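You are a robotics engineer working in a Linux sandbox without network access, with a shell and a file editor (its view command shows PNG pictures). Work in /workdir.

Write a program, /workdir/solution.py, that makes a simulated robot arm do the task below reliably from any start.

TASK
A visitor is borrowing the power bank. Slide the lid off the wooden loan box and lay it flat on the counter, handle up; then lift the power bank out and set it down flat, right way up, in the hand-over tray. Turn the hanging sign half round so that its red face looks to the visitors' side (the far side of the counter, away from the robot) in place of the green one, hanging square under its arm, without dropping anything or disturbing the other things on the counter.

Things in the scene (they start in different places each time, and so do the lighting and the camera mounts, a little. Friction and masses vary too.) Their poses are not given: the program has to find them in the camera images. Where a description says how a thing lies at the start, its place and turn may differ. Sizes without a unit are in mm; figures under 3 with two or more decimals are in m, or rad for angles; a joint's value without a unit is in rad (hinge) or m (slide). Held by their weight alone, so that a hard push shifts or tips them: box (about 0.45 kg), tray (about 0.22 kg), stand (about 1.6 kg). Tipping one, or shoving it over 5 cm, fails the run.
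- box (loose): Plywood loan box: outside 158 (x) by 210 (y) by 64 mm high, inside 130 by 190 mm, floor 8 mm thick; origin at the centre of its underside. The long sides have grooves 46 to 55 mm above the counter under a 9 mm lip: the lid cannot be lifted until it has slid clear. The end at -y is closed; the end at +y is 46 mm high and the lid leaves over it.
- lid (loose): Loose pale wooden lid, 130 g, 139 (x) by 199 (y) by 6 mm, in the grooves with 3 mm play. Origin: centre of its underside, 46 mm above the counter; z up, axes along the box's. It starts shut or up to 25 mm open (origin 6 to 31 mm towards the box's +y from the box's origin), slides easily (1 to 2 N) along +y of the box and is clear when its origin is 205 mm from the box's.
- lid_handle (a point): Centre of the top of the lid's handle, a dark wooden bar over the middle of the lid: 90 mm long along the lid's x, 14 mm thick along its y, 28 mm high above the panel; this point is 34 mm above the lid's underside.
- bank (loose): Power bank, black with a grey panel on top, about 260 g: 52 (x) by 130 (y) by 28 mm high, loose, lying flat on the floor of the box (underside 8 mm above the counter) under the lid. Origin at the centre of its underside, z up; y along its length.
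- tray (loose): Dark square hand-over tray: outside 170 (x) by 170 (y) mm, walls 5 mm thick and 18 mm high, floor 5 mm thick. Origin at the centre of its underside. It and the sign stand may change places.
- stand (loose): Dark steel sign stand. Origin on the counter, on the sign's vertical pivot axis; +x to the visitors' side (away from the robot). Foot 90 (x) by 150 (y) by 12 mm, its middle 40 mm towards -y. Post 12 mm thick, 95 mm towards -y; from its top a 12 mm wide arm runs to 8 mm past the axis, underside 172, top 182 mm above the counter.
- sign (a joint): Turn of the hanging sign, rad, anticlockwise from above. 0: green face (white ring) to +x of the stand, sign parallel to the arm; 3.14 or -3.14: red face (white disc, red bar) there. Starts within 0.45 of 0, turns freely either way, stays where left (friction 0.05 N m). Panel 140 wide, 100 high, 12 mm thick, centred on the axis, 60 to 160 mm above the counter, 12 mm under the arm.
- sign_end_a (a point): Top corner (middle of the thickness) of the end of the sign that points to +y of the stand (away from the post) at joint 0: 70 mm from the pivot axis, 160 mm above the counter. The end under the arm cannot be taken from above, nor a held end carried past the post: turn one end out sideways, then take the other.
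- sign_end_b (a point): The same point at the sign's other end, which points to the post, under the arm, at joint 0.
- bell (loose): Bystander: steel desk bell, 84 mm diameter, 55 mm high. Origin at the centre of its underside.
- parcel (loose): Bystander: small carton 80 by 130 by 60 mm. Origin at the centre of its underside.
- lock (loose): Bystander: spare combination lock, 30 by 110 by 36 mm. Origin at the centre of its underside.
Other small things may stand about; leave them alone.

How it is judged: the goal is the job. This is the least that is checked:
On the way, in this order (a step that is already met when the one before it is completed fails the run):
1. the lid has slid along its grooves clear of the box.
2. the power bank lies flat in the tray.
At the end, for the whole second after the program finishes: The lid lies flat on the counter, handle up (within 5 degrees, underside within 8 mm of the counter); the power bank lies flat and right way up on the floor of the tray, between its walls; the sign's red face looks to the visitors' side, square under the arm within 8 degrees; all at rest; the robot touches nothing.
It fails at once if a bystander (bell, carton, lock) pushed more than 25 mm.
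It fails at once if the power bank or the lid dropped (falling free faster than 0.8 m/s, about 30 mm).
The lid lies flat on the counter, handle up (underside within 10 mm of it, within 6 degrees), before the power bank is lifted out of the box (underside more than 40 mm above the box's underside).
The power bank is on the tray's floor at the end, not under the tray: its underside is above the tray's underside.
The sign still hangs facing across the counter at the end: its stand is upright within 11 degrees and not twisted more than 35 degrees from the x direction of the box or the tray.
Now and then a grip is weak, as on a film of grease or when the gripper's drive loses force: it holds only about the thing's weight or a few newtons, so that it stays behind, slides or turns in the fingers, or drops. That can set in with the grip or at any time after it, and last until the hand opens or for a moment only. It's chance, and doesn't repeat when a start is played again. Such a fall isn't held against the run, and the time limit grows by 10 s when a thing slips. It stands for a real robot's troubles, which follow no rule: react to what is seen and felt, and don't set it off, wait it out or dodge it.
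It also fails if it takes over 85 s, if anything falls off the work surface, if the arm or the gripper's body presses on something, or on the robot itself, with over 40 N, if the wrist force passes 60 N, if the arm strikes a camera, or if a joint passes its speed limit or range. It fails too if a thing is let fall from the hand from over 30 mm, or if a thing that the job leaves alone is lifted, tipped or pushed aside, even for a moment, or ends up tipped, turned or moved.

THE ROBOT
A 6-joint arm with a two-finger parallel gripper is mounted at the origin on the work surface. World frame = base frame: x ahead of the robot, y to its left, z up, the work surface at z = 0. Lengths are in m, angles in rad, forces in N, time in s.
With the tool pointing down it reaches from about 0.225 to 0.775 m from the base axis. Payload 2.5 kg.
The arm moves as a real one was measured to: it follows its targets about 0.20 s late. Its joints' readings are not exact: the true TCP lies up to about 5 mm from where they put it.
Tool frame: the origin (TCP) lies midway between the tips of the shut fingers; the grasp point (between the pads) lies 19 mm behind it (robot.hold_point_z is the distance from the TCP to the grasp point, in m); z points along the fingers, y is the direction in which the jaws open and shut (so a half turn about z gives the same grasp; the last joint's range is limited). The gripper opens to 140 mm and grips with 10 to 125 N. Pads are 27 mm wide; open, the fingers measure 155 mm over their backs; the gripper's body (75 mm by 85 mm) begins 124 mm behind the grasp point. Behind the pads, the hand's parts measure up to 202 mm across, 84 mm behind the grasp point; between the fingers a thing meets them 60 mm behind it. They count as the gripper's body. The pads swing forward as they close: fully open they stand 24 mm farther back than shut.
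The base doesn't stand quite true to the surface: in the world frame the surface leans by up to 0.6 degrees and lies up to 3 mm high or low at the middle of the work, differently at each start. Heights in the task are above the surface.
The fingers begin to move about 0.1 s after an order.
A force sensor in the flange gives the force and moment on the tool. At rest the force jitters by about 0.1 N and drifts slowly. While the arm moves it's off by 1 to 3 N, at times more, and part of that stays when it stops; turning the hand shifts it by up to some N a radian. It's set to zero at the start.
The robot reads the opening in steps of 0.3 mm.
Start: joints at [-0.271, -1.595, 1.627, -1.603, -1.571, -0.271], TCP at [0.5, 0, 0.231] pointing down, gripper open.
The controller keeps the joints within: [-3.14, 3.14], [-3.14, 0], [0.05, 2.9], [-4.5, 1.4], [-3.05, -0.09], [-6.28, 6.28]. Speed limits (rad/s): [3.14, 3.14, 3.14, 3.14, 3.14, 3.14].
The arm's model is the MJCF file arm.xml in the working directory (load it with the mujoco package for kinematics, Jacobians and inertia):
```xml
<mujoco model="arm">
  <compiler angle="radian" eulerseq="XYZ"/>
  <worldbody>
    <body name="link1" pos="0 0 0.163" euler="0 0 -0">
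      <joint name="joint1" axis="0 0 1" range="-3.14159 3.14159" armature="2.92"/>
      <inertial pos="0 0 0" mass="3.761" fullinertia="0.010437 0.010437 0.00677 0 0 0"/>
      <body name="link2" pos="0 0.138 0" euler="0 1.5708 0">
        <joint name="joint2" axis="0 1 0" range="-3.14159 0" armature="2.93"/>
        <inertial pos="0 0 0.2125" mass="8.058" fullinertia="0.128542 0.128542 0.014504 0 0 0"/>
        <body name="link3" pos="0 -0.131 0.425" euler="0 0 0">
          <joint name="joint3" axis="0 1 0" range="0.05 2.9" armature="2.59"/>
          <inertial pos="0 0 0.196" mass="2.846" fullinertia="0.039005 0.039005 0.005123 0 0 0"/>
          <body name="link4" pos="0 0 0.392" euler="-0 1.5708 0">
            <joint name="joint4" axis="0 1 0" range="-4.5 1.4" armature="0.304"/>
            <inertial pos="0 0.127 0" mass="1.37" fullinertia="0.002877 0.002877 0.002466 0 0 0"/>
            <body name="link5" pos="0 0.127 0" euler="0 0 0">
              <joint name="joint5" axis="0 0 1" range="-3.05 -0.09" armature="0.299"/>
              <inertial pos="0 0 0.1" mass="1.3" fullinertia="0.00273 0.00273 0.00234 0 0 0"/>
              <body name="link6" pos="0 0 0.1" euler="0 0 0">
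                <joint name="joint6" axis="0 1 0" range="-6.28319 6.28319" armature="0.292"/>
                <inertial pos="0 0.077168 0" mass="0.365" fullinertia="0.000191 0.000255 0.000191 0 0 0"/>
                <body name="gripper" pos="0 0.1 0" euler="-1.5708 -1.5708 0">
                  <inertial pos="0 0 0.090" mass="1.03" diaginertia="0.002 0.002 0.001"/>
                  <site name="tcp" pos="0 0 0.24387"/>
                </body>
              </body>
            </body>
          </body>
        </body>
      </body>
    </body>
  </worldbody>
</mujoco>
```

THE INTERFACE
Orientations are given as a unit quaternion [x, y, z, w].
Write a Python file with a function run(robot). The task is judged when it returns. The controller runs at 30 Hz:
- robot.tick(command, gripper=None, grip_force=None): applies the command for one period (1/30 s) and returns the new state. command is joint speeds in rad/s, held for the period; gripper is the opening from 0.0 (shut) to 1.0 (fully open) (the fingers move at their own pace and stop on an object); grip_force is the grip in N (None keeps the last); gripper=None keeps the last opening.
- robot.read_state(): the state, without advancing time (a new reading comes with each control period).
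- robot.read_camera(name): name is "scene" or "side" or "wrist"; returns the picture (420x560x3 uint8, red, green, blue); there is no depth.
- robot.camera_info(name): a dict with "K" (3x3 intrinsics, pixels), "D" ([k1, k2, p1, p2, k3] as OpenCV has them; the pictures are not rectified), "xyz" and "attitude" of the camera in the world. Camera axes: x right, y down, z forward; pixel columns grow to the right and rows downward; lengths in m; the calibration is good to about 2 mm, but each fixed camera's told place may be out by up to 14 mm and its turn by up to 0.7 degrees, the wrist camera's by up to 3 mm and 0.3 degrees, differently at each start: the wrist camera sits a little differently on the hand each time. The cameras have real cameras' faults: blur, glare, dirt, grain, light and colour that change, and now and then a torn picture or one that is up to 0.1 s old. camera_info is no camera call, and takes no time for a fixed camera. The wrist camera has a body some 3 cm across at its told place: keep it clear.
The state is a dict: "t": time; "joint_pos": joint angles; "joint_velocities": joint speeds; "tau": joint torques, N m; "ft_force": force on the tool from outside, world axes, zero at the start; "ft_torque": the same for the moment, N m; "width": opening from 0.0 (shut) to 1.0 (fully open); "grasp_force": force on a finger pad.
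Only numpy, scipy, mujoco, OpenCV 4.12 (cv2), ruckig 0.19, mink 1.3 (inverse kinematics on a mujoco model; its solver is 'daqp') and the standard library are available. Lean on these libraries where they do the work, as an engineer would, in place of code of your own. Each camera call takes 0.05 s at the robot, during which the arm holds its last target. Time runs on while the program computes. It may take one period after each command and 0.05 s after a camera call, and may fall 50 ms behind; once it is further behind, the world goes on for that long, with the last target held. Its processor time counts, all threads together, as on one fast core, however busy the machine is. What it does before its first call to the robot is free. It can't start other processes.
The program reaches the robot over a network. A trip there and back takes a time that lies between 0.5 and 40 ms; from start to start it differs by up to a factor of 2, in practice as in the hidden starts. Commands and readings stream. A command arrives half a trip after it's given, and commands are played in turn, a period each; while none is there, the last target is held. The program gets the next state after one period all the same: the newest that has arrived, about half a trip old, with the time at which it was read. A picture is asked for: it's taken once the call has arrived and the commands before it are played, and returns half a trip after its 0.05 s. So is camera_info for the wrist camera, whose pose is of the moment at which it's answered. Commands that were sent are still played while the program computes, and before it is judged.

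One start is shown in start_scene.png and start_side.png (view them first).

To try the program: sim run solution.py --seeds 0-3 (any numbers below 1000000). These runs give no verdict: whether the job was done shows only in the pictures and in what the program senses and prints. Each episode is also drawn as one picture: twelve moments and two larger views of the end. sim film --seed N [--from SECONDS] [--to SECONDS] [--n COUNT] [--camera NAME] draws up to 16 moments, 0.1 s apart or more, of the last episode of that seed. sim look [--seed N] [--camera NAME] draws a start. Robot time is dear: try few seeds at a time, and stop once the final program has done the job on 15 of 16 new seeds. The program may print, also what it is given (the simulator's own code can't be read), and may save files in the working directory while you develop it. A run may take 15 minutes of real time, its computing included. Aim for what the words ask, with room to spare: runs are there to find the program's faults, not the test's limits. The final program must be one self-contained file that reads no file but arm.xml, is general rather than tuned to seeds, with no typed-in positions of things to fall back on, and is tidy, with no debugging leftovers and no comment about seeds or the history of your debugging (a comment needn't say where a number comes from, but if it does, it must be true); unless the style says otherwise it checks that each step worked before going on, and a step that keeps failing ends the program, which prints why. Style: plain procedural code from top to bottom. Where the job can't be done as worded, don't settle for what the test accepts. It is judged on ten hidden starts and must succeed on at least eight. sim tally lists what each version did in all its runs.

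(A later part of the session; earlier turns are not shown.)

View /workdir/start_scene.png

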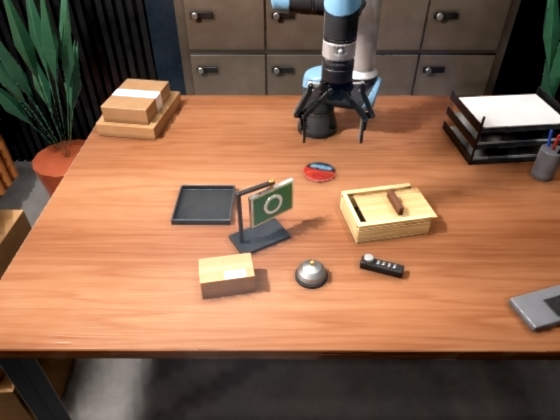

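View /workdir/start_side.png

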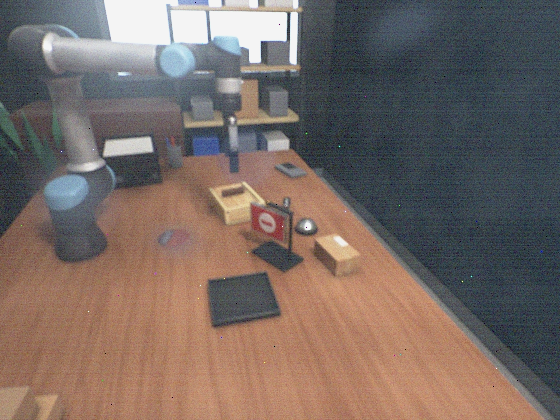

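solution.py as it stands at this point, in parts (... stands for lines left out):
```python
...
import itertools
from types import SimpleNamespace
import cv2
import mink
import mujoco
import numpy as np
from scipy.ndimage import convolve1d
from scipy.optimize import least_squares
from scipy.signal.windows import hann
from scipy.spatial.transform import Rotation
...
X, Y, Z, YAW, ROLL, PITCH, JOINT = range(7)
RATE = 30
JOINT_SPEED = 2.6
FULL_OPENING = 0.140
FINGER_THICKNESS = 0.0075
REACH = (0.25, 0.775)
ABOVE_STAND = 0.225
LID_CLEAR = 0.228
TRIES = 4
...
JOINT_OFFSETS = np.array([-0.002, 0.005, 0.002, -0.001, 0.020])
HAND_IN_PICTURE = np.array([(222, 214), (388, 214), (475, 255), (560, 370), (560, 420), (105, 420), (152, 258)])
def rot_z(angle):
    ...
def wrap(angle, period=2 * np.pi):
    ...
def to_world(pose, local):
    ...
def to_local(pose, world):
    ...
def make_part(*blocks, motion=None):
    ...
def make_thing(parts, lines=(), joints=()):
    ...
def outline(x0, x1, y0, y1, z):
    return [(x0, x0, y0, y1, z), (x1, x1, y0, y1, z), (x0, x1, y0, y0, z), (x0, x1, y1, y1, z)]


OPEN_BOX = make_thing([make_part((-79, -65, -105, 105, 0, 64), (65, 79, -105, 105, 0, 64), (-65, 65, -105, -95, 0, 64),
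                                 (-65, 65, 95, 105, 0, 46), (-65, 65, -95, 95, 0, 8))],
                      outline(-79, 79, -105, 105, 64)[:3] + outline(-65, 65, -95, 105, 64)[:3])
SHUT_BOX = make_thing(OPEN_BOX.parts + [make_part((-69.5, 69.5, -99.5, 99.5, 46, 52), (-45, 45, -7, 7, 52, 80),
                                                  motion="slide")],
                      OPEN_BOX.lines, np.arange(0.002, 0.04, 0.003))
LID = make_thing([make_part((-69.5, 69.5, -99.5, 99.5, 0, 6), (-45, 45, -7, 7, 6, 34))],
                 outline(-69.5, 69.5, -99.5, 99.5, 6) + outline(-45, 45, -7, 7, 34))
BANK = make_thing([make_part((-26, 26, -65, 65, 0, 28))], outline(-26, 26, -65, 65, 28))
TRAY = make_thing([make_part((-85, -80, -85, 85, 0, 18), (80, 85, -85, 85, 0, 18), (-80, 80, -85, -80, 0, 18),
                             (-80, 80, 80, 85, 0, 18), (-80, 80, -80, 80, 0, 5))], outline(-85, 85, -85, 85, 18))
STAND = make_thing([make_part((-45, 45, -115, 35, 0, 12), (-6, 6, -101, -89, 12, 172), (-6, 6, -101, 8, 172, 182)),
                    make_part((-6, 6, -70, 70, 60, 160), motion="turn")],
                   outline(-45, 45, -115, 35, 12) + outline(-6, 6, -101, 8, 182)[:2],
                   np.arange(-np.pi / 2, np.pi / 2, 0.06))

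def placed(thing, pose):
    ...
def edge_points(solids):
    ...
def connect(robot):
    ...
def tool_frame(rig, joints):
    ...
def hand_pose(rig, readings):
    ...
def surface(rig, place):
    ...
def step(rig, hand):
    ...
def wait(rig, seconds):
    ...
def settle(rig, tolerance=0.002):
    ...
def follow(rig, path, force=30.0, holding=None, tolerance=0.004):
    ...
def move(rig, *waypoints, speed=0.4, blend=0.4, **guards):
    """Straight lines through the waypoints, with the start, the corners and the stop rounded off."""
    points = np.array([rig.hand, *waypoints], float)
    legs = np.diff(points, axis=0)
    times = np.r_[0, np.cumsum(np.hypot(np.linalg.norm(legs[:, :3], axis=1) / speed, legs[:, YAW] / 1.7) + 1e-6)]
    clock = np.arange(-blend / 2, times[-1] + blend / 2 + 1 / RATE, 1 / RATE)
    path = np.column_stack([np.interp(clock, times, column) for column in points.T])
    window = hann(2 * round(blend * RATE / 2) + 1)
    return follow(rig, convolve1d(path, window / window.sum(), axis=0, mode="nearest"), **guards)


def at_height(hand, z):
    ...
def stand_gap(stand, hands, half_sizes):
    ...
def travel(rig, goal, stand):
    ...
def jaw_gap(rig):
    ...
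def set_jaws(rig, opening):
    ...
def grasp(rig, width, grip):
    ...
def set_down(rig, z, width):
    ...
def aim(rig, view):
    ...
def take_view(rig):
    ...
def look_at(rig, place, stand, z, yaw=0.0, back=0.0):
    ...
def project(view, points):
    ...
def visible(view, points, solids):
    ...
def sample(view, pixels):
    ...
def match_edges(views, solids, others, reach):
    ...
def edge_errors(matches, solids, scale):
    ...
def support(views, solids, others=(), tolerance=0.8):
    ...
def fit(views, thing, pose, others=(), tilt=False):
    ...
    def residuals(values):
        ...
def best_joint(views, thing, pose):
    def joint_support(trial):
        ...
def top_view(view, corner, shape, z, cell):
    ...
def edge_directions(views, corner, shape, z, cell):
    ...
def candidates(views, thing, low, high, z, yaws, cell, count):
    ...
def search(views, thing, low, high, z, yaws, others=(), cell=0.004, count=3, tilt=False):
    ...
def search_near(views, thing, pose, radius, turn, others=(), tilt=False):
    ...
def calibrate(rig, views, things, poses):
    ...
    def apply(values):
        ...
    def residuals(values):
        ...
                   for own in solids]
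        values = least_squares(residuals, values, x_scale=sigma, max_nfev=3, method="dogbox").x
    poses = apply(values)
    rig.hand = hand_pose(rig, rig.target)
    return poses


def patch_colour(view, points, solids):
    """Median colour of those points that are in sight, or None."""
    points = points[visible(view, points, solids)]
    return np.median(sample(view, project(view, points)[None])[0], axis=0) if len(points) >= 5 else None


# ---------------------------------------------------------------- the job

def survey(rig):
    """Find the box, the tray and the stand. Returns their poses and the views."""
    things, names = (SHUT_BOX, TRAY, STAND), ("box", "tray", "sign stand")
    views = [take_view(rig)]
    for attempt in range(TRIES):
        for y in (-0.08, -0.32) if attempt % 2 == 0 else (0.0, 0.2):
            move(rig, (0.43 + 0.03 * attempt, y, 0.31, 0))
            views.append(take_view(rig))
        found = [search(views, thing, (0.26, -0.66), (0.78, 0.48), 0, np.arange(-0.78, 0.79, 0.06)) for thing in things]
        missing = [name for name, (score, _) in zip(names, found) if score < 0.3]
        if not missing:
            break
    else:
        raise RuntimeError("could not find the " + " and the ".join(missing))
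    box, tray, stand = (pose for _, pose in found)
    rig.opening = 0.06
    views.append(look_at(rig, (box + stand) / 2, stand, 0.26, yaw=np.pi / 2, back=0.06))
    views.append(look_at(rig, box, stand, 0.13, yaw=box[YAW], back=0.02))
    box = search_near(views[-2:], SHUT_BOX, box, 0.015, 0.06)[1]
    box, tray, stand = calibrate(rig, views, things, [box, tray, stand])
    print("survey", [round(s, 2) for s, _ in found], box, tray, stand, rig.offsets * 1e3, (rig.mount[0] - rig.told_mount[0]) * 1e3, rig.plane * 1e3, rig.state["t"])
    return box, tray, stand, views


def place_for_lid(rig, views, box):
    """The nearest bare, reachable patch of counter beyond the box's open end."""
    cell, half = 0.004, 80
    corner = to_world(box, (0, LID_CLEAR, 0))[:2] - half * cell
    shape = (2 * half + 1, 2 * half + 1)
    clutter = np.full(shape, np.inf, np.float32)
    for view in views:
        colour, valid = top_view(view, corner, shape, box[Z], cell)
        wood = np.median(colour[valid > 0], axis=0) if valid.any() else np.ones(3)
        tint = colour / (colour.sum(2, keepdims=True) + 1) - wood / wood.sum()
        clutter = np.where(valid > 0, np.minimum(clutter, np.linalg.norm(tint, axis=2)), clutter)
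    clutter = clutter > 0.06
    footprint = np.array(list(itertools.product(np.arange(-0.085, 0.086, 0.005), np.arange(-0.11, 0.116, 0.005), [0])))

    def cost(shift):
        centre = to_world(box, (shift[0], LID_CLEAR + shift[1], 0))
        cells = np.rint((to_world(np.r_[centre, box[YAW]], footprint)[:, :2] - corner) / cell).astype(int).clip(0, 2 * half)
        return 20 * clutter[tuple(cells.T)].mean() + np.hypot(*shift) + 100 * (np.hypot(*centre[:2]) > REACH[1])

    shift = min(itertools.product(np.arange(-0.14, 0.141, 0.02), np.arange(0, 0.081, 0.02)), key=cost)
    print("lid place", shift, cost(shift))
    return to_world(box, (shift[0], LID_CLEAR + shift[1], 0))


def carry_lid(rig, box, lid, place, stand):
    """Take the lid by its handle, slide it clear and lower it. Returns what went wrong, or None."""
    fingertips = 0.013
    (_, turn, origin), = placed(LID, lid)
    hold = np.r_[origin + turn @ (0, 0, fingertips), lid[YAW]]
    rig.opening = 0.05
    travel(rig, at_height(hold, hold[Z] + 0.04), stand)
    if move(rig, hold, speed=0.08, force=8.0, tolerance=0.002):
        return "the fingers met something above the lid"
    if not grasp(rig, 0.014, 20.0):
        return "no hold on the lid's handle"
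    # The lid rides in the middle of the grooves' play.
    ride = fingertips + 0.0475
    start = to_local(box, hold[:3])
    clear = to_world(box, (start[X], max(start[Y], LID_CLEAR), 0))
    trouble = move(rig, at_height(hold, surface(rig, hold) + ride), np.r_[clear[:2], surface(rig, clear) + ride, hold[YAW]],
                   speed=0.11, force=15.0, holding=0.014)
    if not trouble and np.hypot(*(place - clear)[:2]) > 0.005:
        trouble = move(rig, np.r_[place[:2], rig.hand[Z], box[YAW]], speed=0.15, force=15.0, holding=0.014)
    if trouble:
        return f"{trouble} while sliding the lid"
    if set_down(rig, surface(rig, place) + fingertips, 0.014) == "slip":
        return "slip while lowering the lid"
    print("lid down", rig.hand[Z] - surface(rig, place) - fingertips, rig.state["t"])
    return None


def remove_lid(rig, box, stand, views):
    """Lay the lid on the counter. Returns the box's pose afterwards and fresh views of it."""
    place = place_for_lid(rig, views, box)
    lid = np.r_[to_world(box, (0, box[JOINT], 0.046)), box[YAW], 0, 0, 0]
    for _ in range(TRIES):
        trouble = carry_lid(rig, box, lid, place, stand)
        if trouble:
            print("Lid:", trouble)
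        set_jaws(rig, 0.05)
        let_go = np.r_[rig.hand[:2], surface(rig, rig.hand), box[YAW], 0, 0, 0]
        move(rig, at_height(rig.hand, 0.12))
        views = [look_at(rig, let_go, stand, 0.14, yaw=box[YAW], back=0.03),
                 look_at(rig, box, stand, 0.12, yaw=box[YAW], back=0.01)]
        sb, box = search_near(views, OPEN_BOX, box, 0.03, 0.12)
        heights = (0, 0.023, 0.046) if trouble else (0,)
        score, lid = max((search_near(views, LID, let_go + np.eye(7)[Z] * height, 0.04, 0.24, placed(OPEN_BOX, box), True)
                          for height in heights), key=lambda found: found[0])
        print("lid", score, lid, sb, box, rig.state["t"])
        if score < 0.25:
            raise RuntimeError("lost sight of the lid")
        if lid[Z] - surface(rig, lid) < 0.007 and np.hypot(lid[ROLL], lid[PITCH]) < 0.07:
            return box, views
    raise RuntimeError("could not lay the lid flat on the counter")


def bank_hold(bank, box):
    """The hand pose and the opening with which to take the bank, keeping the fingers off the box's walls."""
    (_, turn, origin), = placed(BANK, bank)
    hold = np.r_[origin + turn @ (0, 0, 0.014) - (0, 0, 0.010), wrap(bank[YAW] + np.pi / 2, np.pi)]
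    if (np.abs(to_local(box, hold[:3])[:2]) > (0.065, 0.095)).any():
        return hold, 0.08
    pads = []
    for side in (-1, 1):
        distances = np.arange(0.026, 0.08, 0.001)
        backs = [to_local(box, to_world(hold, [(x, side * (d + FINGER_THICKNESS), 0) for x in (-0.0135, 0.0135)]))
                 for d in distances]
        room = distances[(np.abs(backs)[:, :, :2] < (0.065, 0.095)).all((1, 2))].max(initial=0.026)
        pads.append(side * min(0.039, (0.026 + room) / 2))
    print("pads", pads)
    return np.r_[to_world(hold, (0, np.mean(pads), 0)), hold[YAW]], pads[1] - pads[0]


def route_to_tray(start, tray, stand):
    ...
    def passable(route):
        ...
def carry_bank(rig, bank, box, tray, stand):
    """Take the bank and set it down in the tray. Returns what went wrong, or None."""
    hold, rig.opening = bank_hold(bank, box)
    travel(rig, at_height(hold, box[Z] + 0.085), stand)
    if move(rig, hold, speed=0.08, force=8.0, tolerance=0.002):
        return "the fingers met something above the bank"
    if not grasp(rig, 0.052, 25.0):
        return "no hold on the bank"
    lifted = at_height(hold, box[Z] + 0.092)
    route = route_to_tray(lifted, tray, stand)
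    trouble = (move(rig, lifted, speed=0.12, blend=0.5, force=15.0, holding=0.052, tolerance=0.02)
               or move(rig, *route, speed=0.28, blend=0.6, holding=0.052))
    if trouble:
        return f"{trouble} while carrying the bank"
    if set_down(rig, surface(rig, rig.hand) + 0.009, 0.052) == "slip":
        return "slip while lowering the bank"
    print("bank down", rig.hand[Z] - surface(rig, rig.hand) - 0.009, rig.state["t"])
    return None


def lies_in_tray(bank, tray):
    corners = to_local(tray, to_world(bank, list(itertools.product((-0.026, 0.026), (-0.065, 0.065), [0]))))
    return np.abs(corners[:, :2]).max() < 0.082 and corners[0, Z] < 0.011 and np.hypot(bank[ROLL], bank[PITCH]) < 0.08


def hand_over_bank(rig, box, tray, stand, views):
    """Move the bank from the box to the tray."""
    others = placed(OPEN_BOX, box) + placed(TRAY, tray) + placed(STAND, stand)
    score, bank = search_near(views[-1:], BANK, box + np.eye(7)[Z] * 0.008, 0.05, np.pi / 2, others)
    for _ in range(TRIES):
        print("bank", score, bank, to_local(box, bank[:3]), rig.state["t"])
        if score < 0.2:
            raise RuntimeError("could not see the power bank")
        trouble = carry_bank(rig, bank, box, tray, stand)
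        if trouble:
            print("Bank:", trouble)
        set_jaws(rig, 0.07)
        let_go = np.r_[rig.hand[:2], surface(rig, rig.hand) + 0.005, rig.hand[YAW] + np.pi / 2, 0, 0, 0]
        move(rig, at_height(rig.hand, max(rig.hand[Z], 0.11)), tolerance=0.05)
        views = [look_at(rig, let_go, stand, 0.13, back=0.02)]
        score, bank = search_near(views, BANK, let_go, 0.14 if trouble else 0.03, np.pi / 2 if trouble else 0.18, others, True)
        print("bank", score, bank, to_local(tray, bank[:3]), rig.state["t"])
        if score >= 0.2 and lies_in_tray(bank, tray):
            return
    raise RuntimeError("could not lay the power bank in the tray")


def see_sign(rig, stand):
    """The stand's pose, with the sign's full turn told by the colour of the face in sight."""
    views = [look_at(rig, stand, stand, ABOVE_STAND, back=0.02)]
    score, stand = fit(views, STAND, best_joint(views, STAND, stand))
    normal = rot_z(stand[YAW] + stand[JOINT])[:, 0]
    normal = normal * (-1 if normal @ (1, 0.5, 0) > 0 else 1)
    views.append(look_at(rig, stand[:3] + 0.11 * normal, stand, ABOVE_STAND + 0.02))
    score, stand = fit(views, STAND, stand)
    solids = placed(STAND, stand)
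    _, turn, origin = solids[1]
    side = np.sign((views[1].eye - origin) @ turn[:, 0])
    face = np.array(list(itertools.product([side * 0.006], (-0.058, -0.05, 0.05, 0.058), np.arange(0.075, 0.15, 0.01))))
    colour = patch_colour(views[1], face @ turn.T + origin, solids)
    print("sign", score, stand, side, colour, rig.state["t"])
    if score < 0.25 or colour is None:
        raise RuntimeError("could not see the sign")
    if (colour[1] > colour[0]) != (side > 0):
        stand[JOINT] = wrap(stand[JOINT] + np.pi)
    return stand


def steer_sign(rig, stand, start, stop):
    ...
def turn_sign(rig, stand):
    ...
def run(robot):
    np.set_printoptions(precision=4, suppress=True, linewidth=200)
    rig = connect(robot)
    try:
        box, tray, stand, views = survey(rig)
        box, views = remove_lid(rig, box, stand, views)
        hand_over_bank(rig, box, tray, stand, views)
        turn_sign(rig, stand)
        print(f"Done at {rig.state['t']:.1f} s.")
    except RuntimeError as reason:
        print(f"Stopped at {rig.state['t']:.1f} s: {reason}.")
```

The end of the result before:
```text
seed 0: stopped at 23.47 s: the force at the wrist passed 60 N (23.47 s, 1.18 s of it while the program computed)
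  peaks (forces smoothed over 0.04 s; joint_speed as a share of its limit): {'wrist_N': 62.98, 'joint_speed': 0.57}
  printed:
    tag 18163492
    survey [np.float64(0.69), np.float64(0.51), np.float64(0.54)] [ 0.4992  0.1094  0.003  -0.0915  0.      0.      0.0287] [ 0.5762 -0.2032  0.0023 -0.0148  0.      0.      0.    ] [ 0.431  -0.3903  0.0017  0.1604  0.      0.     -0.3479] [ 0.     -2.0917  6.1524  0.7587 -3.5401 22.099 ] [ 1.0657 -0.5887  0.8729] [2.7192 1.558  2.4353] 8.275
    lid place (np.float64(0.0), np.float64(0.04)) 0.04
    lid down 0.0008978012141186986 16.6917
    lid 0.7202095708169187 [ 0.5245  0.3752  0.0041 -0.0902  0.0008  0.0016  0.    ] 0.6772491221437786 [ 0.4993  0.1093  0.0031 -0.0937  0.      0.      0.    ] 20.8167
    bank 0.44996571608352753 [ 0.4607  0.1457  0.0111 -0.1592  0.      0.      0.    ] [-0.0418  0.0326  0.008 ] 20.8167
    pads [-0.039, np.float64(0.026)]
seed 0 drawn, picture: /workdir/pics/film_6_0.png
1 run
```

```bash
cd /workdir; cat > dev/show.py <<'E'
import sys,pickle,cv2,numpy as np
V,L=pickle.load(open(f'data/r{sys.argv[1]}.pkl','rb'))
idx=[int(a) for a in sys.argv[2].split(',')] if len(sys.argv)>2 else range(len(V))
ims=[cv2.resize(np.clip(V[i].colour.astype(np.float32)[:300,:,::-1]*1.1,0,255).astype(np.uint8),None,fx=1.5,fy=1.5) for i in idx]
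if len(ims)%2: ims.append(ims[0]*0)
cv2.imwrite('m.png',np.vstack([np.hstack(ims[i:i+2]) for i in range(0,len(ims),2)]))
E
cat > dev/log.py <<'E'
import sys,pickle,numpy as np
V,L=pickle.load(open(f'data/r{sys.argv[1]}.pkl','rb'))
a,b,n=float(sys.argv[2]),float(sys.argv[3]),int(sys.argv[4])
for r in L[(L[:,0]>a)&(L[:,0]<b)][::n]: print('%.2f  %.4f %.4f %.4f %.3f  F %5.1f %5.1f %5.1f  w %.1f g %.1f'%tuple(r[:10]))
E
python dev/show.py 18163492 3,4,5,6; python dev/log.py 18163492 9 17.5 5;python dev/log.py 18163492 22.5 24 1
```

View /workdir/m.png

```text
9.03  0.4362 0.1270 0.1193 -0.092  F  -2.2  -1.0   0.1  w 49.9 g 0.0
9.19  0.4890 0.1359 0.1054 -0.092  F  -0.6  -1.9  -0.0  w 49.9 g 0.0
9.36  0.5018 0.1380 0.1020 -0.092  F   1.9   1.3  -0.8  w 49.9 g 0.0
9.53  0.5019 0.1380 0.1020 -0.092  F   0.7   0.1  -0.5  w 49.9 g 0.0
9.69  0.5019 0.1380 0.1020 -0.092  F   0.1  -0.8  -0.3  w 49.9 g 0.0
9.86  0.5019 0.1380 0.1015 -0.092  F  -0.2  -0.5   0.1  w 49.9 g 0.0
10.03  0.5019 0.1380 0.0938 -0.092  F  -0.8   0.1  -0.4  w 49.9 g 0.0
10.19  0.5019 0.1380 0.0807 -0.092  F  -0.1   0.3   0.5  w 49.9 g 0.0
10.36  0.5019 0.1380 0.0679 -0.092  F   0.1  -0.8   0.7  w 49.9 g 0.0
10.53  0.5019 0.1380 0.0622 -0.092  F  -0.4  -0.4  -0.1  w 49.9 g 0.0
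10.69  0.5019 0.1380 0.0620 -0.092  F   0.7   0.3  -0.0  w 49.9 g 0.0
10.86  0.5019 0.1380 0.0620 -0.092  F  -0.1   0.4   0.8  w 49.9 g 0.0
11.03  0.5019 0.1380 0.0620 -0.092  F   0.1   0.5   0.1  w 27.7 g 0.0
11.19  0.5019 0.1380 0.0620 -0.092  F  -0.6  -0.1   1.7  w 13.0 g 20.3
11.36  0.5019 0.1380 0.0620 -0.092  F  -0.8  -0.1   1.7  w 13.0 g 20.3
11.53  0.5020 0.1393 0.0624 -0.092  F  -0.5  -0.6   1.2  w 13.0 g 20.3
11.69  0.5031 0.1512 0.0635 -0.092  F   0.1  -1.1  -1.0  w 13.0 g 20.0
11.86  0.5047 0.1693 0.0636 -0.092  F  -0.2  -0.6  -1.6  w 13.0 g 20.0
12.03  0.5064 0.1876 0.0637 -0.092  F   0.1  -1.1  -2.0  w 13.0 g 20.0
12.19  0.5081 0.2058 0.0637 -0.092  F   0.6  -0.5  -1.7  w 13.0 g 20.0
12.36  0.5098 0.2241 0.0638 -0.092  F   0.4  -0.0  -1.6  w 13.0 g 20.0
12.53  0.5114 0.2423 0.0638 -0.092  F  -0.3   0.2  -1.7  w 13.0 g 20.0
12.69  0.5131 0.2606 0.0639 -0.092  F  -0.1   0.1  -1.5  w 13.0 g 20.0
12.86  0.5148 0.2788 0.0639 -0.092  F  -0.1  -0.9  -1.6  w 13.0 g 20.0
13.03  0.5165 0.2971 0.0640 -0.092  F  -0.2  -1.0  -1.4  w 13.0 g 20.0
13.19  0.5182 0.3154 0.0640 -0.092  F   0.5  -0.2  -1.1  w 13.0 g 20.0
13.36  0.5196 0.3316 0.0641 -0.092  F   0.6  -0.3  -1.4  w 13.0 g 20.0
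13.53  0.5201 0.3364 0.0641 -0.092  F  -0.1   1.1  -1.3  w 13.0 g 20.0
13.69  0.5201 0.3365 0.0641 -0.092  F   0.6   0.2  -1.3  w 13.0 g 20.0
13.86  0.5201 0.3368 0.0641 -0.092  F   0.2  -0.1  -1.2  w 13.0 g 20.0
14.03  0.5211 0.3474 0.0641 -0.092  F  -0.1  -0.4  -1.8  w 13.0 g 20.0
14.19  0.5231 0.3690 0.0641 -0.092  F   0.1  -1.1  -1.7  w 13.0 g 20.0
14.36  0.5237 0.3762 0.0641 -0.092  F   0.3   0.3  -1.4  w 13.0 g 20.0
14.53  0.5237 0.3763 0.0641 -0.092  F   0.0   0.2  -1.1  w 13.0 g 20.0
14.69  0.5237 0.3763 0.0640 -0.092  F   0.3   0.1  -2.3  w 13.0 g 20.0
14.86  0.5237 0.3763 0.0597 -0.092  F   0.1  -0.4  -1.6  w 13.0 g 20.0
15.03  0.5237 0.3763 0.0461 -0.092  F  -0.1   0.0  -0.9  w 13.0 g 20.0
15.19  0.5237 0.3763 0.0316 -0.092  F   1.1   0.5  -0.0  w 13.0 g 20.0
15.36  0.5237 0.3763 0.0249 -0.092  F   0.2  -0.4  -2.0  w 13.0 g 20.0
15.53  0.5237 0.3763 0.0247 -0.092  F   0.1  -0.5  -2.0  w 13.0 g 20.0
15.69  0.5237 0.3763 0.0246 -0.092  F   1.3   0.4  -1.6  w 13.0 g 20.0
15.86  0.5237 0.3763 0.0225 -0.092  F   0.3   0.5  -1.2  w 13.0 g 20.0
16.02  0.5237 0.3763 0.0199 -0.092  F   0.5   0.0  -1.0  w 13.0 g 20.0
16.19  0.5237 0.3763 0.0172 -0.092  F   0.9  -0.1  -1.5  w 13.0 g 20.0
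16.36  0.5237 0.3763 0.0145 -0.092  F  -0.9  -1.0   4.2  w 13.0 g 20.3
16.52  0.5240 0.3764 0.0176 -0.092  F  -1.6  -1.0  11.7  w 13.0 g 21.4
16.69  0.5240 0.3764 0.0176 -0.092  F   1.0   0.9   1.9  w 13.0 g 20.4
16.86  0.5240 0.3764 0.0176 -0.092  F   0.6   0.4  -0.2  w 27.1 g 0.0
17.02  0.5240 0.3764 0.0176 -0.092  F   0.6  -0.1  -0.0  w 49.9 g 0.0
17.19  0.5240 0.3764 0.0202 -0.092  F   0.8   0.1  -0.1  w 49.9 g 0.0
17.36  0.5240 0.3764 0.0584 -0.092  F  -0.3  -0.4  -2.6  w 49.9 g 0.0
22.51  0.4671 0.1446 0.0881 1.412  F  -9.6  -4.6  -0.1  w 64.9 g 0.0
22.54  0.4671 0.1446 0.0881 1.412  F  -9.6  -5.4  -0.5  w 64.9 g 0.0
22.57  0.4671 0.1446 0.0881 1.412  F  -9.7  -5.3   0.0  w 64.9 g 0.0
22.61  0.4671 0.1446 0.0881 1.412  F -10.5  -5.5  -0.1  w 64.9 g 0.0
22.64  0.4671 0.1446 0.0881 1.412  F -10.2  -5.7  -0.6  w 64.9 g 0.0
22.68  0.4671 0.1446 0.0881 1.412  F -10.0  -5.9  -0.8  w 64.9 g 0.0
22.71  0.4671 0.1446 0.0881 1.412  F  -9.3  -5.5  -0.8  w 64.9 g 0.0
22.74  0.4671 0.1446 0.0881 1.412  F  -9.6  -5.6  -0.7  w 64.9 g 0.0
22.77  0.4671 0.1446 0.0881 1.412  F  -9.5  -5.5  -0.8  w 64.9 g 0.0
22.81  0.4671 0.1446 0.0881 1.412  F  -9.7  -5.0  -0.5  w 64.9 g 0.0
22.84  0.4671 0.1446 0.0879 1.412  F  -9.5  -5.0  -0.3  w 64.9 g 0.0
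22.88  0.4671 0.1446 0.0876 1.412  F  -9.8  -4.7  -0.3  w 64.9 g 0.0
22.91  0.4671 0.1446 0.0869 1.412  F  -9.7  -4.8  -0.2  w 64.9 g 0.0
22.94  0.4671 0.1446 0.0858 1.412  F  -9.6  -4.9  -0.1  w 64.9 g 0.0
22.98  0.4671 0.1446 0.0842 1.412  F  -9.6  -5.3   0.1  w 64.9 g 0.0
23.01  0.4671 0.1446 0.0822 1.412  F -10.2  -5.4   0.7  w 64.9 g 0.0
23.04  0.4671 0.1446 0.0799 1.412  F  -9.9  -6.1   0.4  w 64.9 g 0.0
23.07  0.4671 0.1446 0.0774 1.412  F  -9.6  -6.3   0.8  w 64.9 g 0.0
23.11  0.4671 0.1446 0.0748 1.412  F -10.1  -5.6   0.4  w 64.9 g 0.0
23.14  0.4671 0.1446 0.0721 1.412  F  -9.2  -5.0  -0.3  w 64.9 g 0.0
23.18  0.4671 0.1446 0.0694 1.412  F -10.7  -4.7  -0.6  w 64.9 g 0.0
23.21  0.4671 0.1446 0.0668 1.412  F  -9.9  -4.4   1.3  w 64.9 g 0.0
23.24  0.4671 0.1446 0.0641 1.412  F -10.1  -5.3   0.8  w 64.9 g 0.0
23.27  0.4671 0.1446 0.0614 1.412  F  -9.7  -5.1  -0.7  w 64.9 g 0.0
23.31  0.4671 0.1446 0.0588 1.412  F  -9.4  -4.8   0.1  w 64.9 g 0.0
23.34  0.4671 0.1446 0.0561 1.412  F  -9.4  -4.9   0.1  w 64.9 g 0.0
23.38  0.4671 0.1446 0.0534 1.412  F  -9.8  -5.0   0.4  w 64.9 g 0.0
23.41  0.4671 0.1446 0.0508 1.412  F  -9.4  -5.1   0.0  w 64.9 g 0.0
23.44  0.4671 0.1446 0.0481 1.412  F -28.0  -5.9  80.9  w 65.2 g 46.1
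```

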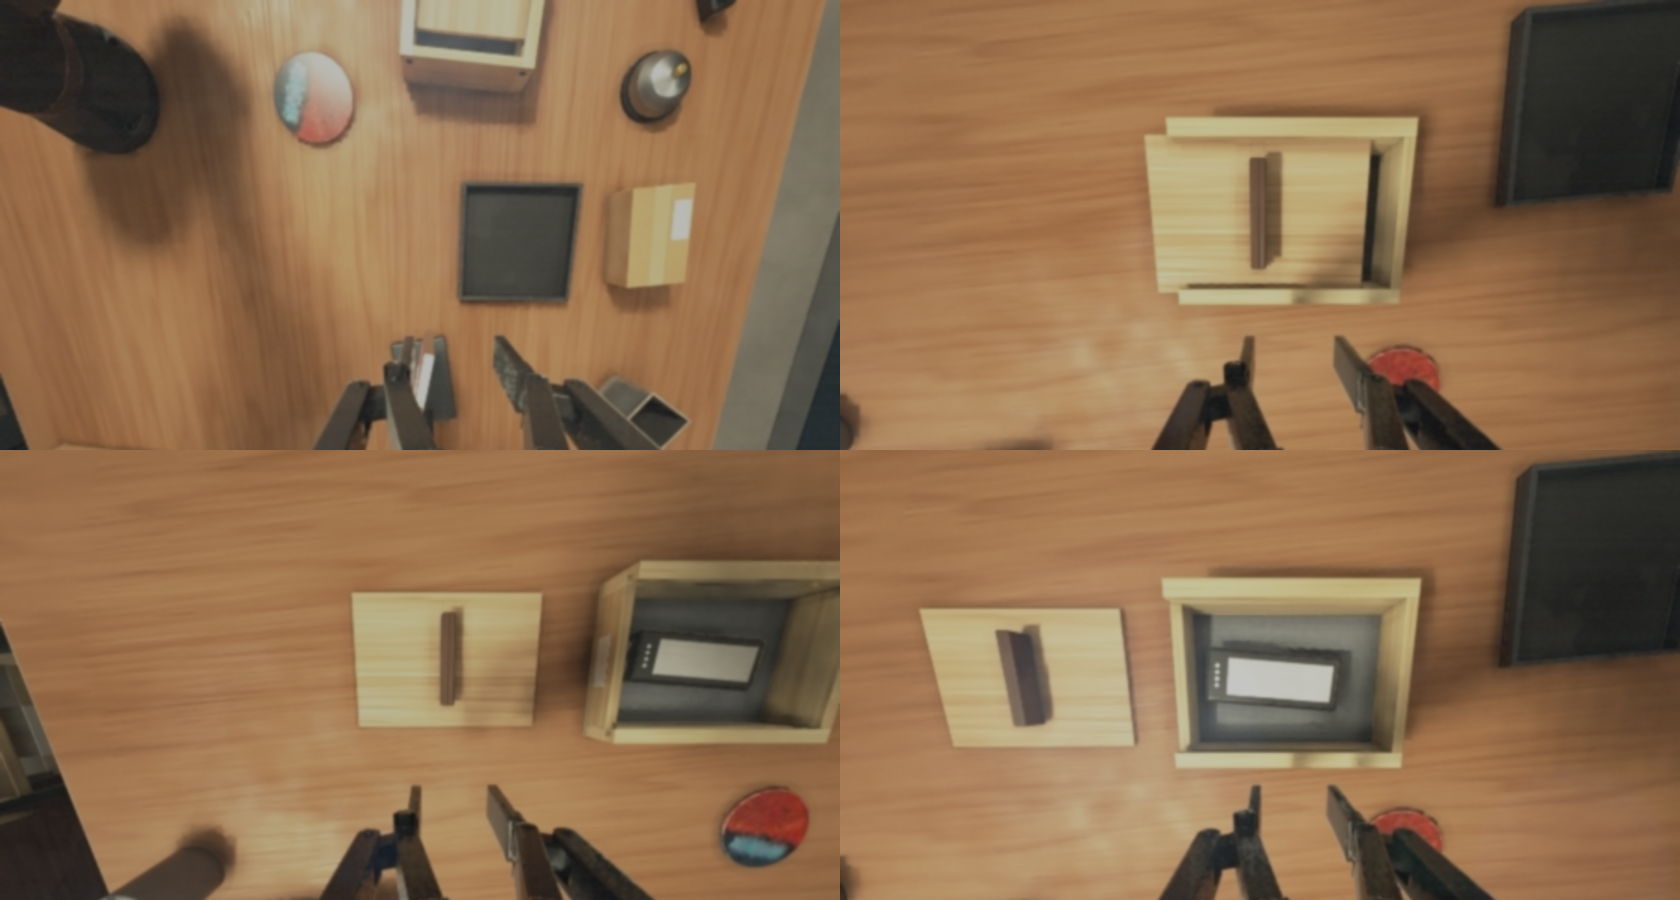

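```bash
cd /workdir; cat > dev/t4.py <<'E'
import sys,pickle;sys.path.insert(0,'.')
from solution import *
V,L=pickle.load(open('data/r18163492.pkl','rb'))
o=[]
for v in V[5:7]:
    v.colour=v.colour.astype(np.float32)
    c,_=top_view(v,(0.44,0.02),(480,800),0.0031+0.036,0.00025)
    o.append((255*(np.clip(c,0,255)/255)**0.6).astype(np.uint8)[:,:,::-1])
    m=((c.min(2)>95)&(c[...,2]>0.8*c[...,0])).astype(np.uint8)
    cs=max(cv2.findContours(m,0,1)[0],key=cv2.contourArea);r=cv2.minAreaRect(cs);print(r,np.array(r[1])/4)
cv2.imwrite('m.png',np.vstack(o))
E
python dev/t4.py
```

View /workdir/m.png

```text
((392.79583740234375, 242.9711456298828), (389.958251953125, 131.67083740234375), 9.33141040802002) [97.48956299 32.91770935]
((392.16693115234375, 237.32583618164062), (411.2227478027344, 151.27606201171875), 10.092581748962402) [102.80568695  37.8190155 ]
```

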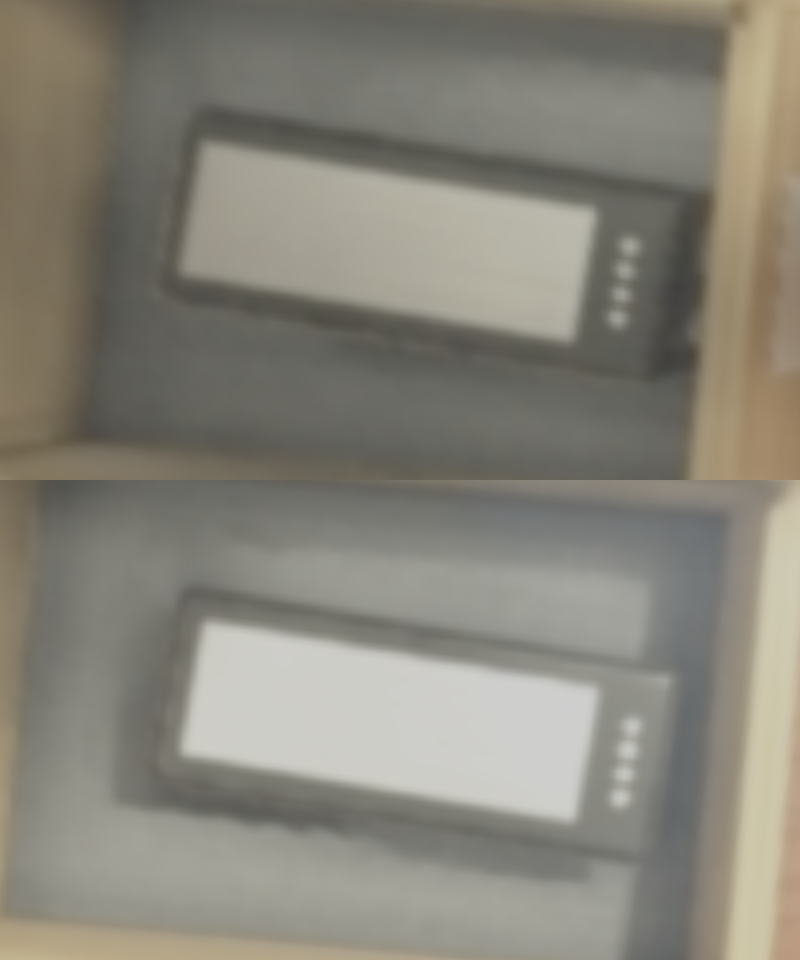

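```bash
cd /workdir; python - <<'E'
s=open('solution.py').read()
def rep(a,b):
    global s
    assert s.count(a)==1,a
    s=s.replace(a,b)
rep('''BANK = make_thing([make_part((-26, 26, -65, 65, 0, 28))], outline(-26, 26, -65, 65, 28))
''','''# The black bank is found by the grey panel on its top, which lies off centre, away from a row of lamps.
PANEL = make_thing([make_part((-17, 17, -50, 50, 27.5, 28))], outline(-17, 17, -50, 50, 28))
PANEL_OFFSET, PANEL_TO_LAMPS = 0.007, 0.059
''')
rep('''def patch_colour(view, points, solids):
    """Median colour of those points that are in sight, or None."""
    points = points[visible(view, points, solids)]
    return np.median(sample(view, project(view, points)[None])[0], axis=0) if len(points) >= 5 else None
''','''def patch_colour(view, solid, xs, ys, zs, others=()):
    """Median colour of a grid of points on a solid; NaN if too few are in sight."""
    _, turn, origin = solid
    points = np.array(list(itertools.product(xs, ys, zs))) @ turn.T + origin
    points = points[visible(view, points, others)]
    return np.median(sample(view, project(view, points)[None])[0], axis=0) if len(points) >= 4 else np.full(3, np.nan)


def find_bank(view, guess, radius, others, tilt):
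    """The pose of the bank, panel up, within `radius` of a guess; None if it isn't seen."""
    def brightness(pose, xs, ys):
        return patch_colour(view, placed(PANEL, pose)[0], xs, ys, [0.028], others).mean()

    found = []
    along, across = np.linspace(-0.04, 0.04, 9), np.linspace(-0.009, 0.009, 7)
    for pose in candidates([view], PANEL, guess[:2] - radius, guess[:2] + radius, guess[Z],
                           np.arange(0, np.pi, 0.08), 0.003, 8):
        score, pose = fit([view], PANEL, pose, others, tilt)
        rims = [brightness(pose, [x], along) for x in (-0.0215, 0.0215)] + [brightness(pose, across, [y]) for y in (-0.054, 0.054)]
        print("  panel", round(score, 2), pose, np.round(rims), brightness(pose, across, along).round())
        if score > 0.45 and np.sum(brightness(pose, across, along) > 1.15 * np.array(rims)) >= 4:
            found.append((score, pose))
    if not found:
        return None
    pose = max(found, key=lambda entry: entry[0])[1]
    lamps = [brightness(pose, across, [end * PANEL_TO_LAMPS])
             - max(brightness(pose, across, [end * (PANEL_TO_LAMPS + beside)]) for beside in (-0.0045, 0.0045))
             for end in (-1, 1)]
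    print("  lamps", lamps)
    return np.r_[to_world(pose, (0, PANEL_OFFSET * np.sign(np.nan_to_num(lamps[1] - lamps[0])), 0)), pose[YAW:]]
''')
rep('''    (_, turn, origin), = placed(BANK, bank)
''','''    (_, turn, origin), = placed(PANEL, bank)
''')
rep('''    score, bank = search_near(views[-1:], BANK, box + np.eye(7)[Z] * 0.008, 0.05, np.pi / 2, others)
    for _ in range(TRIES):
        print("bank", score, bank, to_local(box, bank[:3]), rig.state["t"])
        if score < 0.2:
            raise RuntimeError("could not see the power bank")
''','''    bank = see_bank(rig, to_world(box, (0, 0, 0.008)), 0.045, stand, others, tilt=False)
    for _ in range(TRIES):
        print("bank", bank, to_local(box, bank[:3]), rig.state["t"])
''')
rep('''        let_go = np.r_[rig.hand[:2], surface(rig, rig.hand) + 0.005, rig.hand[YAW] + np.pi / 2, 0, 0, 0]
        move(rig, at_height(rig.hand, max(rig.hand[Z], 0.11)), tolerance=0.05)
        views = [look_at(rig, let_go, stand, 0.13, back=0.02)]
        score, bank = search_near(views, BANK, let_go, 0.14 if trouble else 0.03, np.pi / 2 if trouble else 0.18, others, True)
        print("bank", score, bank, to_local(tray, bank[:3]), rig.state["t"])
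        if score >= 0.2 and lies_in_tray(bank, tray):
''','''        let_go = np.r_[rig.hand[:2], surface(rig, rig.hand) + 0.005]
        move(rig, at_height(rig.hand, max(rig.hand[Z], 0.11)), tolerance=0.05)
        bank = see_bank(rig, let_go, 0.14 if trouble else 0.04, stand, others, tilt=True)
        print("bank", bank, to_local(tray, bank[:3]), rig.state["t"])
        if lies_in_tray(bank, tray):
''')
rep('''def bank_hold(''','''def see_bank(rig, guess, radius, stand, others, tilt):
    """Look for the bank, from other sides if need be."""
    for z, yaw, back in (0.12, 0.0, 0.02), (0.20, 0.8, 0.04), (0.26, -0.8, 0.06), (0.26, 0.0, -0.03):
        bank = find_bank(look_at(rig, guess, stand, z, yaw, back), guess, radius, others, tilt)
        if bank is not None:
            return bank
    raise RuntimeError("could not see the power bank lying right way up")


def bank_hold(''')
rep("def hand_over_bank(rig, box, tray, stand, views):","def hand_over_bank(rig, box, tray, stand):")
rep("hand_over_bank(rig, box, tray, stand, views)","hand_over_bank(rig, box, tray, stand)")
rep("box, views = remove_lid(","box = remove_lid(")
rep("            return box, views\n","            return box\n")
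rep("Returns the box's pose afterwards and fresh views of it.","Returns the box's pose afterwards.")
rep("look_at(rig, box, stand, 0.12, yaw=box[YAW], back=0.01)]","look_at(rig, box, stand, 0.12, back=0.02)]")
rep('''    _, turn, origin = solids[1]
    side = np.sign((views[1].eye - origin) @ turn[:, 0])
    face = np.array(list(itertools.product([side * 0.006], (-0.058, -0.05, 0.05, 0.058), np.arange(0.075, 0.15, 0.01))))
    colour = patch_colour(views[1], face @ turn.T + origin, solids)
''','''    _, turn, origin = solids[1]
    side = np.sign((views[1].eye - origin) @ turn[:, 0])
    colour = patch_colour(views[1], solids[1], [side * 0.006], (-0.058, -0.05, 0.05, 0.058), np.arange(0.075, 0.15, 0.01), solids)
''')
rep("colour is None:","np.isnan(colour).any():")
rep("look_at(rig, (box + stand) / 2, stand, 0.26, yaw=np.pi / 2, back=0.06)","look_at(rig, box, stand, 0.24, yaw=np.pi / 2, back=0.04)")
rep("np.arange(-0.11, 0.116, 0.005)","np.arange(-0.08, 0.116, 0.005)")
rep("grasp(rig, 0.014, 20.0)","grasp(rig, 0.014, 18.0)")
rep("grasp(rig, 0.052, 25.0)","grasp(rig, 0.052, 20.0)")
rep('''    legs = np.diff(points, axis=0)
''','''    legs = np.diff(points, axis=0)
    if np.abs(legs).max() < 1e-3:
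        return None
''')
open('solution.py','w').write(s)
E
cat > dev/t4.py <<'E'
import sys,pickle;sys.path.insert(0,'.')
from solution import *
np.set_printoptions(precision=4, suppress=True, linewidth=200)
V,L=pickle.load(open('data/r18163492.pkl','rb'))
box=np.array([ 0.4993,  0.1093,  0.0031, -0.0937,0,0,0])
for v in V[5:7]:
    v.colour=v.colour.astype(np.float32)
    for t in (False,True):print(find_bank(v,to_world(box,(0,0,.008)),.045+.1*t,placed(OPEN_BOX,box),t))
E
python dev/t4.py
```

```text
  panel 0.81 [0.5003 0.1166 0.011  2.9713 0.     0.     0.    ] [39. 46. 49. 46.] 126.0
  panel 0.67 [0.5023 0.1282 0.011  2.9701 0.     0.     0.    ] [ 40.  47.  47. 108.] 127.0
  panel 0.57 [0.5057 0.1473 0.011  2.9679 0.     0.     0.    ] [ 40.  50.  nan 118.] 127.0
  panel 0.37 [ 0.4962  0.1171  0.0111 -0.0594  0.      0.      0.    ] [51. 71. 46. 54.] 127.0
  panel 0.15 [0.4523 0.1521 0.0111 3.0417 0.     0.     0.    ] [82. nan nan 57.] 57.0
  panel 0.51 [0.4962 0.0928 0.0111 2.9708 0.     0.     0.    ] [ 39.  47. 139.  55.] 117.0
  panel 0.37 [0.4721 0.1561 0.0111 3.0259 0.     0.     0.    ] [135.  53.  nan  68.] 80.0
  panel 0.39 [0.4571 0.1213 0.0111 2.9746 0.     0.     0.    ] [45. 66. 85. 53.] 68.0
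  lamps [np.float32(46.50484), np.float32(-0.046043396)]
[0.5015 0.1235 0.011  2.9713 0.     0.     0.    ]
  panel 0.81 [ 0.5003  0.1153  0.0096  2.9705  0.0029 -0.0031  0.    ] [39. 47. 49. 45.] 126.0
  panel 0.58 [ 0.5053  0.1459  0.0094  2.9728 -0.0006 -0.0124  0.    ] [ 40.  50.  nan 118.] 127.0
  panel 0.68 [ 0.5023  0.1273  0.0096  2.9691 -0.0003 -0.0036  0.    ] [ 40.  48.  47. 109.] 127.0
  panel 0.46 [ 0.4989  0.1177  0.0119 -0.112   0.0022 -0.0125  0.    ] [41. 43. 44. 51.] 128.0
  panel 0.45 [ 0.4623  0.1529  0.0136  2.9802  0.0031 -0.0042  0.    ] [48. 65. nan 65.] 79.0
  panel 0.43 [ 0.4714  0.1504  0.0099  3.0257 -0.0107 -0.0026  0.    ] [133.  53.  nan  67.] 79.0
  panel 0.59 [ 0.4822  0.2171  0.0124  1.4843 -0.0018  0.0064  0.    ] [ 43.  56.  79. 105.] 91.0
  panel 0.39 [0.4381 0.1533 0.0112 3.0471 0.0016 0.0004 0.    ] [ 80. 105.  nan  58.] 58.0
  lamps [np.float32(44.836506), np.float32(-0.15234375)]
[ 0.5015  0.1222  0.0096  2.9705  0.0029 -0.0031  0.    ]
  panel 0.81 [0.5002 0.1173 0.0112 2.972  0.     0.     0.    ] [69. 73. 90. 66.] 176.0
  panel 0.63 [0.5022 0.1291 0.0111 2.9722 0.     0.     0.    ] [ 70.  78.  90. 175.] 176.0
  panel 0.81 [ 0.5002  0.1173  0.0112 -0.1689  0.      0.      0.    ] [73. 69. 66. 90.] 176.0
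  panel 0.34 [0.5377 0.1288 0.0111 2.9432 0.     0.     0.    ] [111. 175.  70. 105.] 108.0
  panel 0.38 [0.4681 0.1318 0.0111 2.9707 0.     0.     0.    ] [176.  65.  81.  80.] 108.0
  panel 0.54 [0.4972 0.1    0.0111 2.9717 0.     0.     0.    ] [ 68.  69. 179.  81.] 175.0
  panel 0.28 [0.5405 0.0701 0.0111 2.9668 0.     0.     0.    ] [ nan  53. 114. 117.] 111.0
  panel 0.29 [0.5415 0.1451 0.0111 2.9206 0.     0.     0.    ] [119. 174.  87. 102.] 106.0
  lamps [np.float32(-5.8398476), np.float32(49.075706)]
[ 0.5014  0.1242  0.0112 -0.1689  0.      0.      0.    ]
  panel 0.81 [ 0.5002  0.1173  0.0119  2.9719 -0.0022  0.0006  0.    ] [69. 73. 90. 66.] 176.0
  panel 0.54 [ 0.4972  0.1002  0.0114  2.9716 -0.0028  0.0003  0.    ] [ 68.  69. 179.  81.] 175.0
  panel 0.58 [ 0.5031  0.1344  0.0122  2.9744 -0.0008  0.0003  0.    ] [ 70.  79.  61. 175.] 176.0
  panel 0.81 [ 0.5002  0.1173  0.0117 -0.1695  0.0018  0.0004  0.    ] [73. 69. 66. 90.] 176.0
  panel 0.51 [ 0.5052  0.1471  0.0122  2.9772 -0.0008  0.0028  0.    ] [ 70.  81.  87. 175.] 176.0
  panel 0.59 [ 0.5147  0.0054  0.007   1.4764  0.0005 -0.0288  0.    ] [65. 83. nan nan] 107.0
  panel 0.59 [ 0.5258  0.0046  0.0075  1.4792 -0.0037 -0.0298  0.    ] [65. 82. 89. nan] 113.0
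  panel 0.39 [ 0.5263  0.1982  0.009   1.4195 -0.005   0.0091  0.    ] [103. 116.  nan  84.] 68.0
  lamps [np.float32(-6.163456), np.float32(51.86033)]
[ 0.5014  0.1242  0.0117 -0.1695  0.0018  0.0004  0.    ]
```

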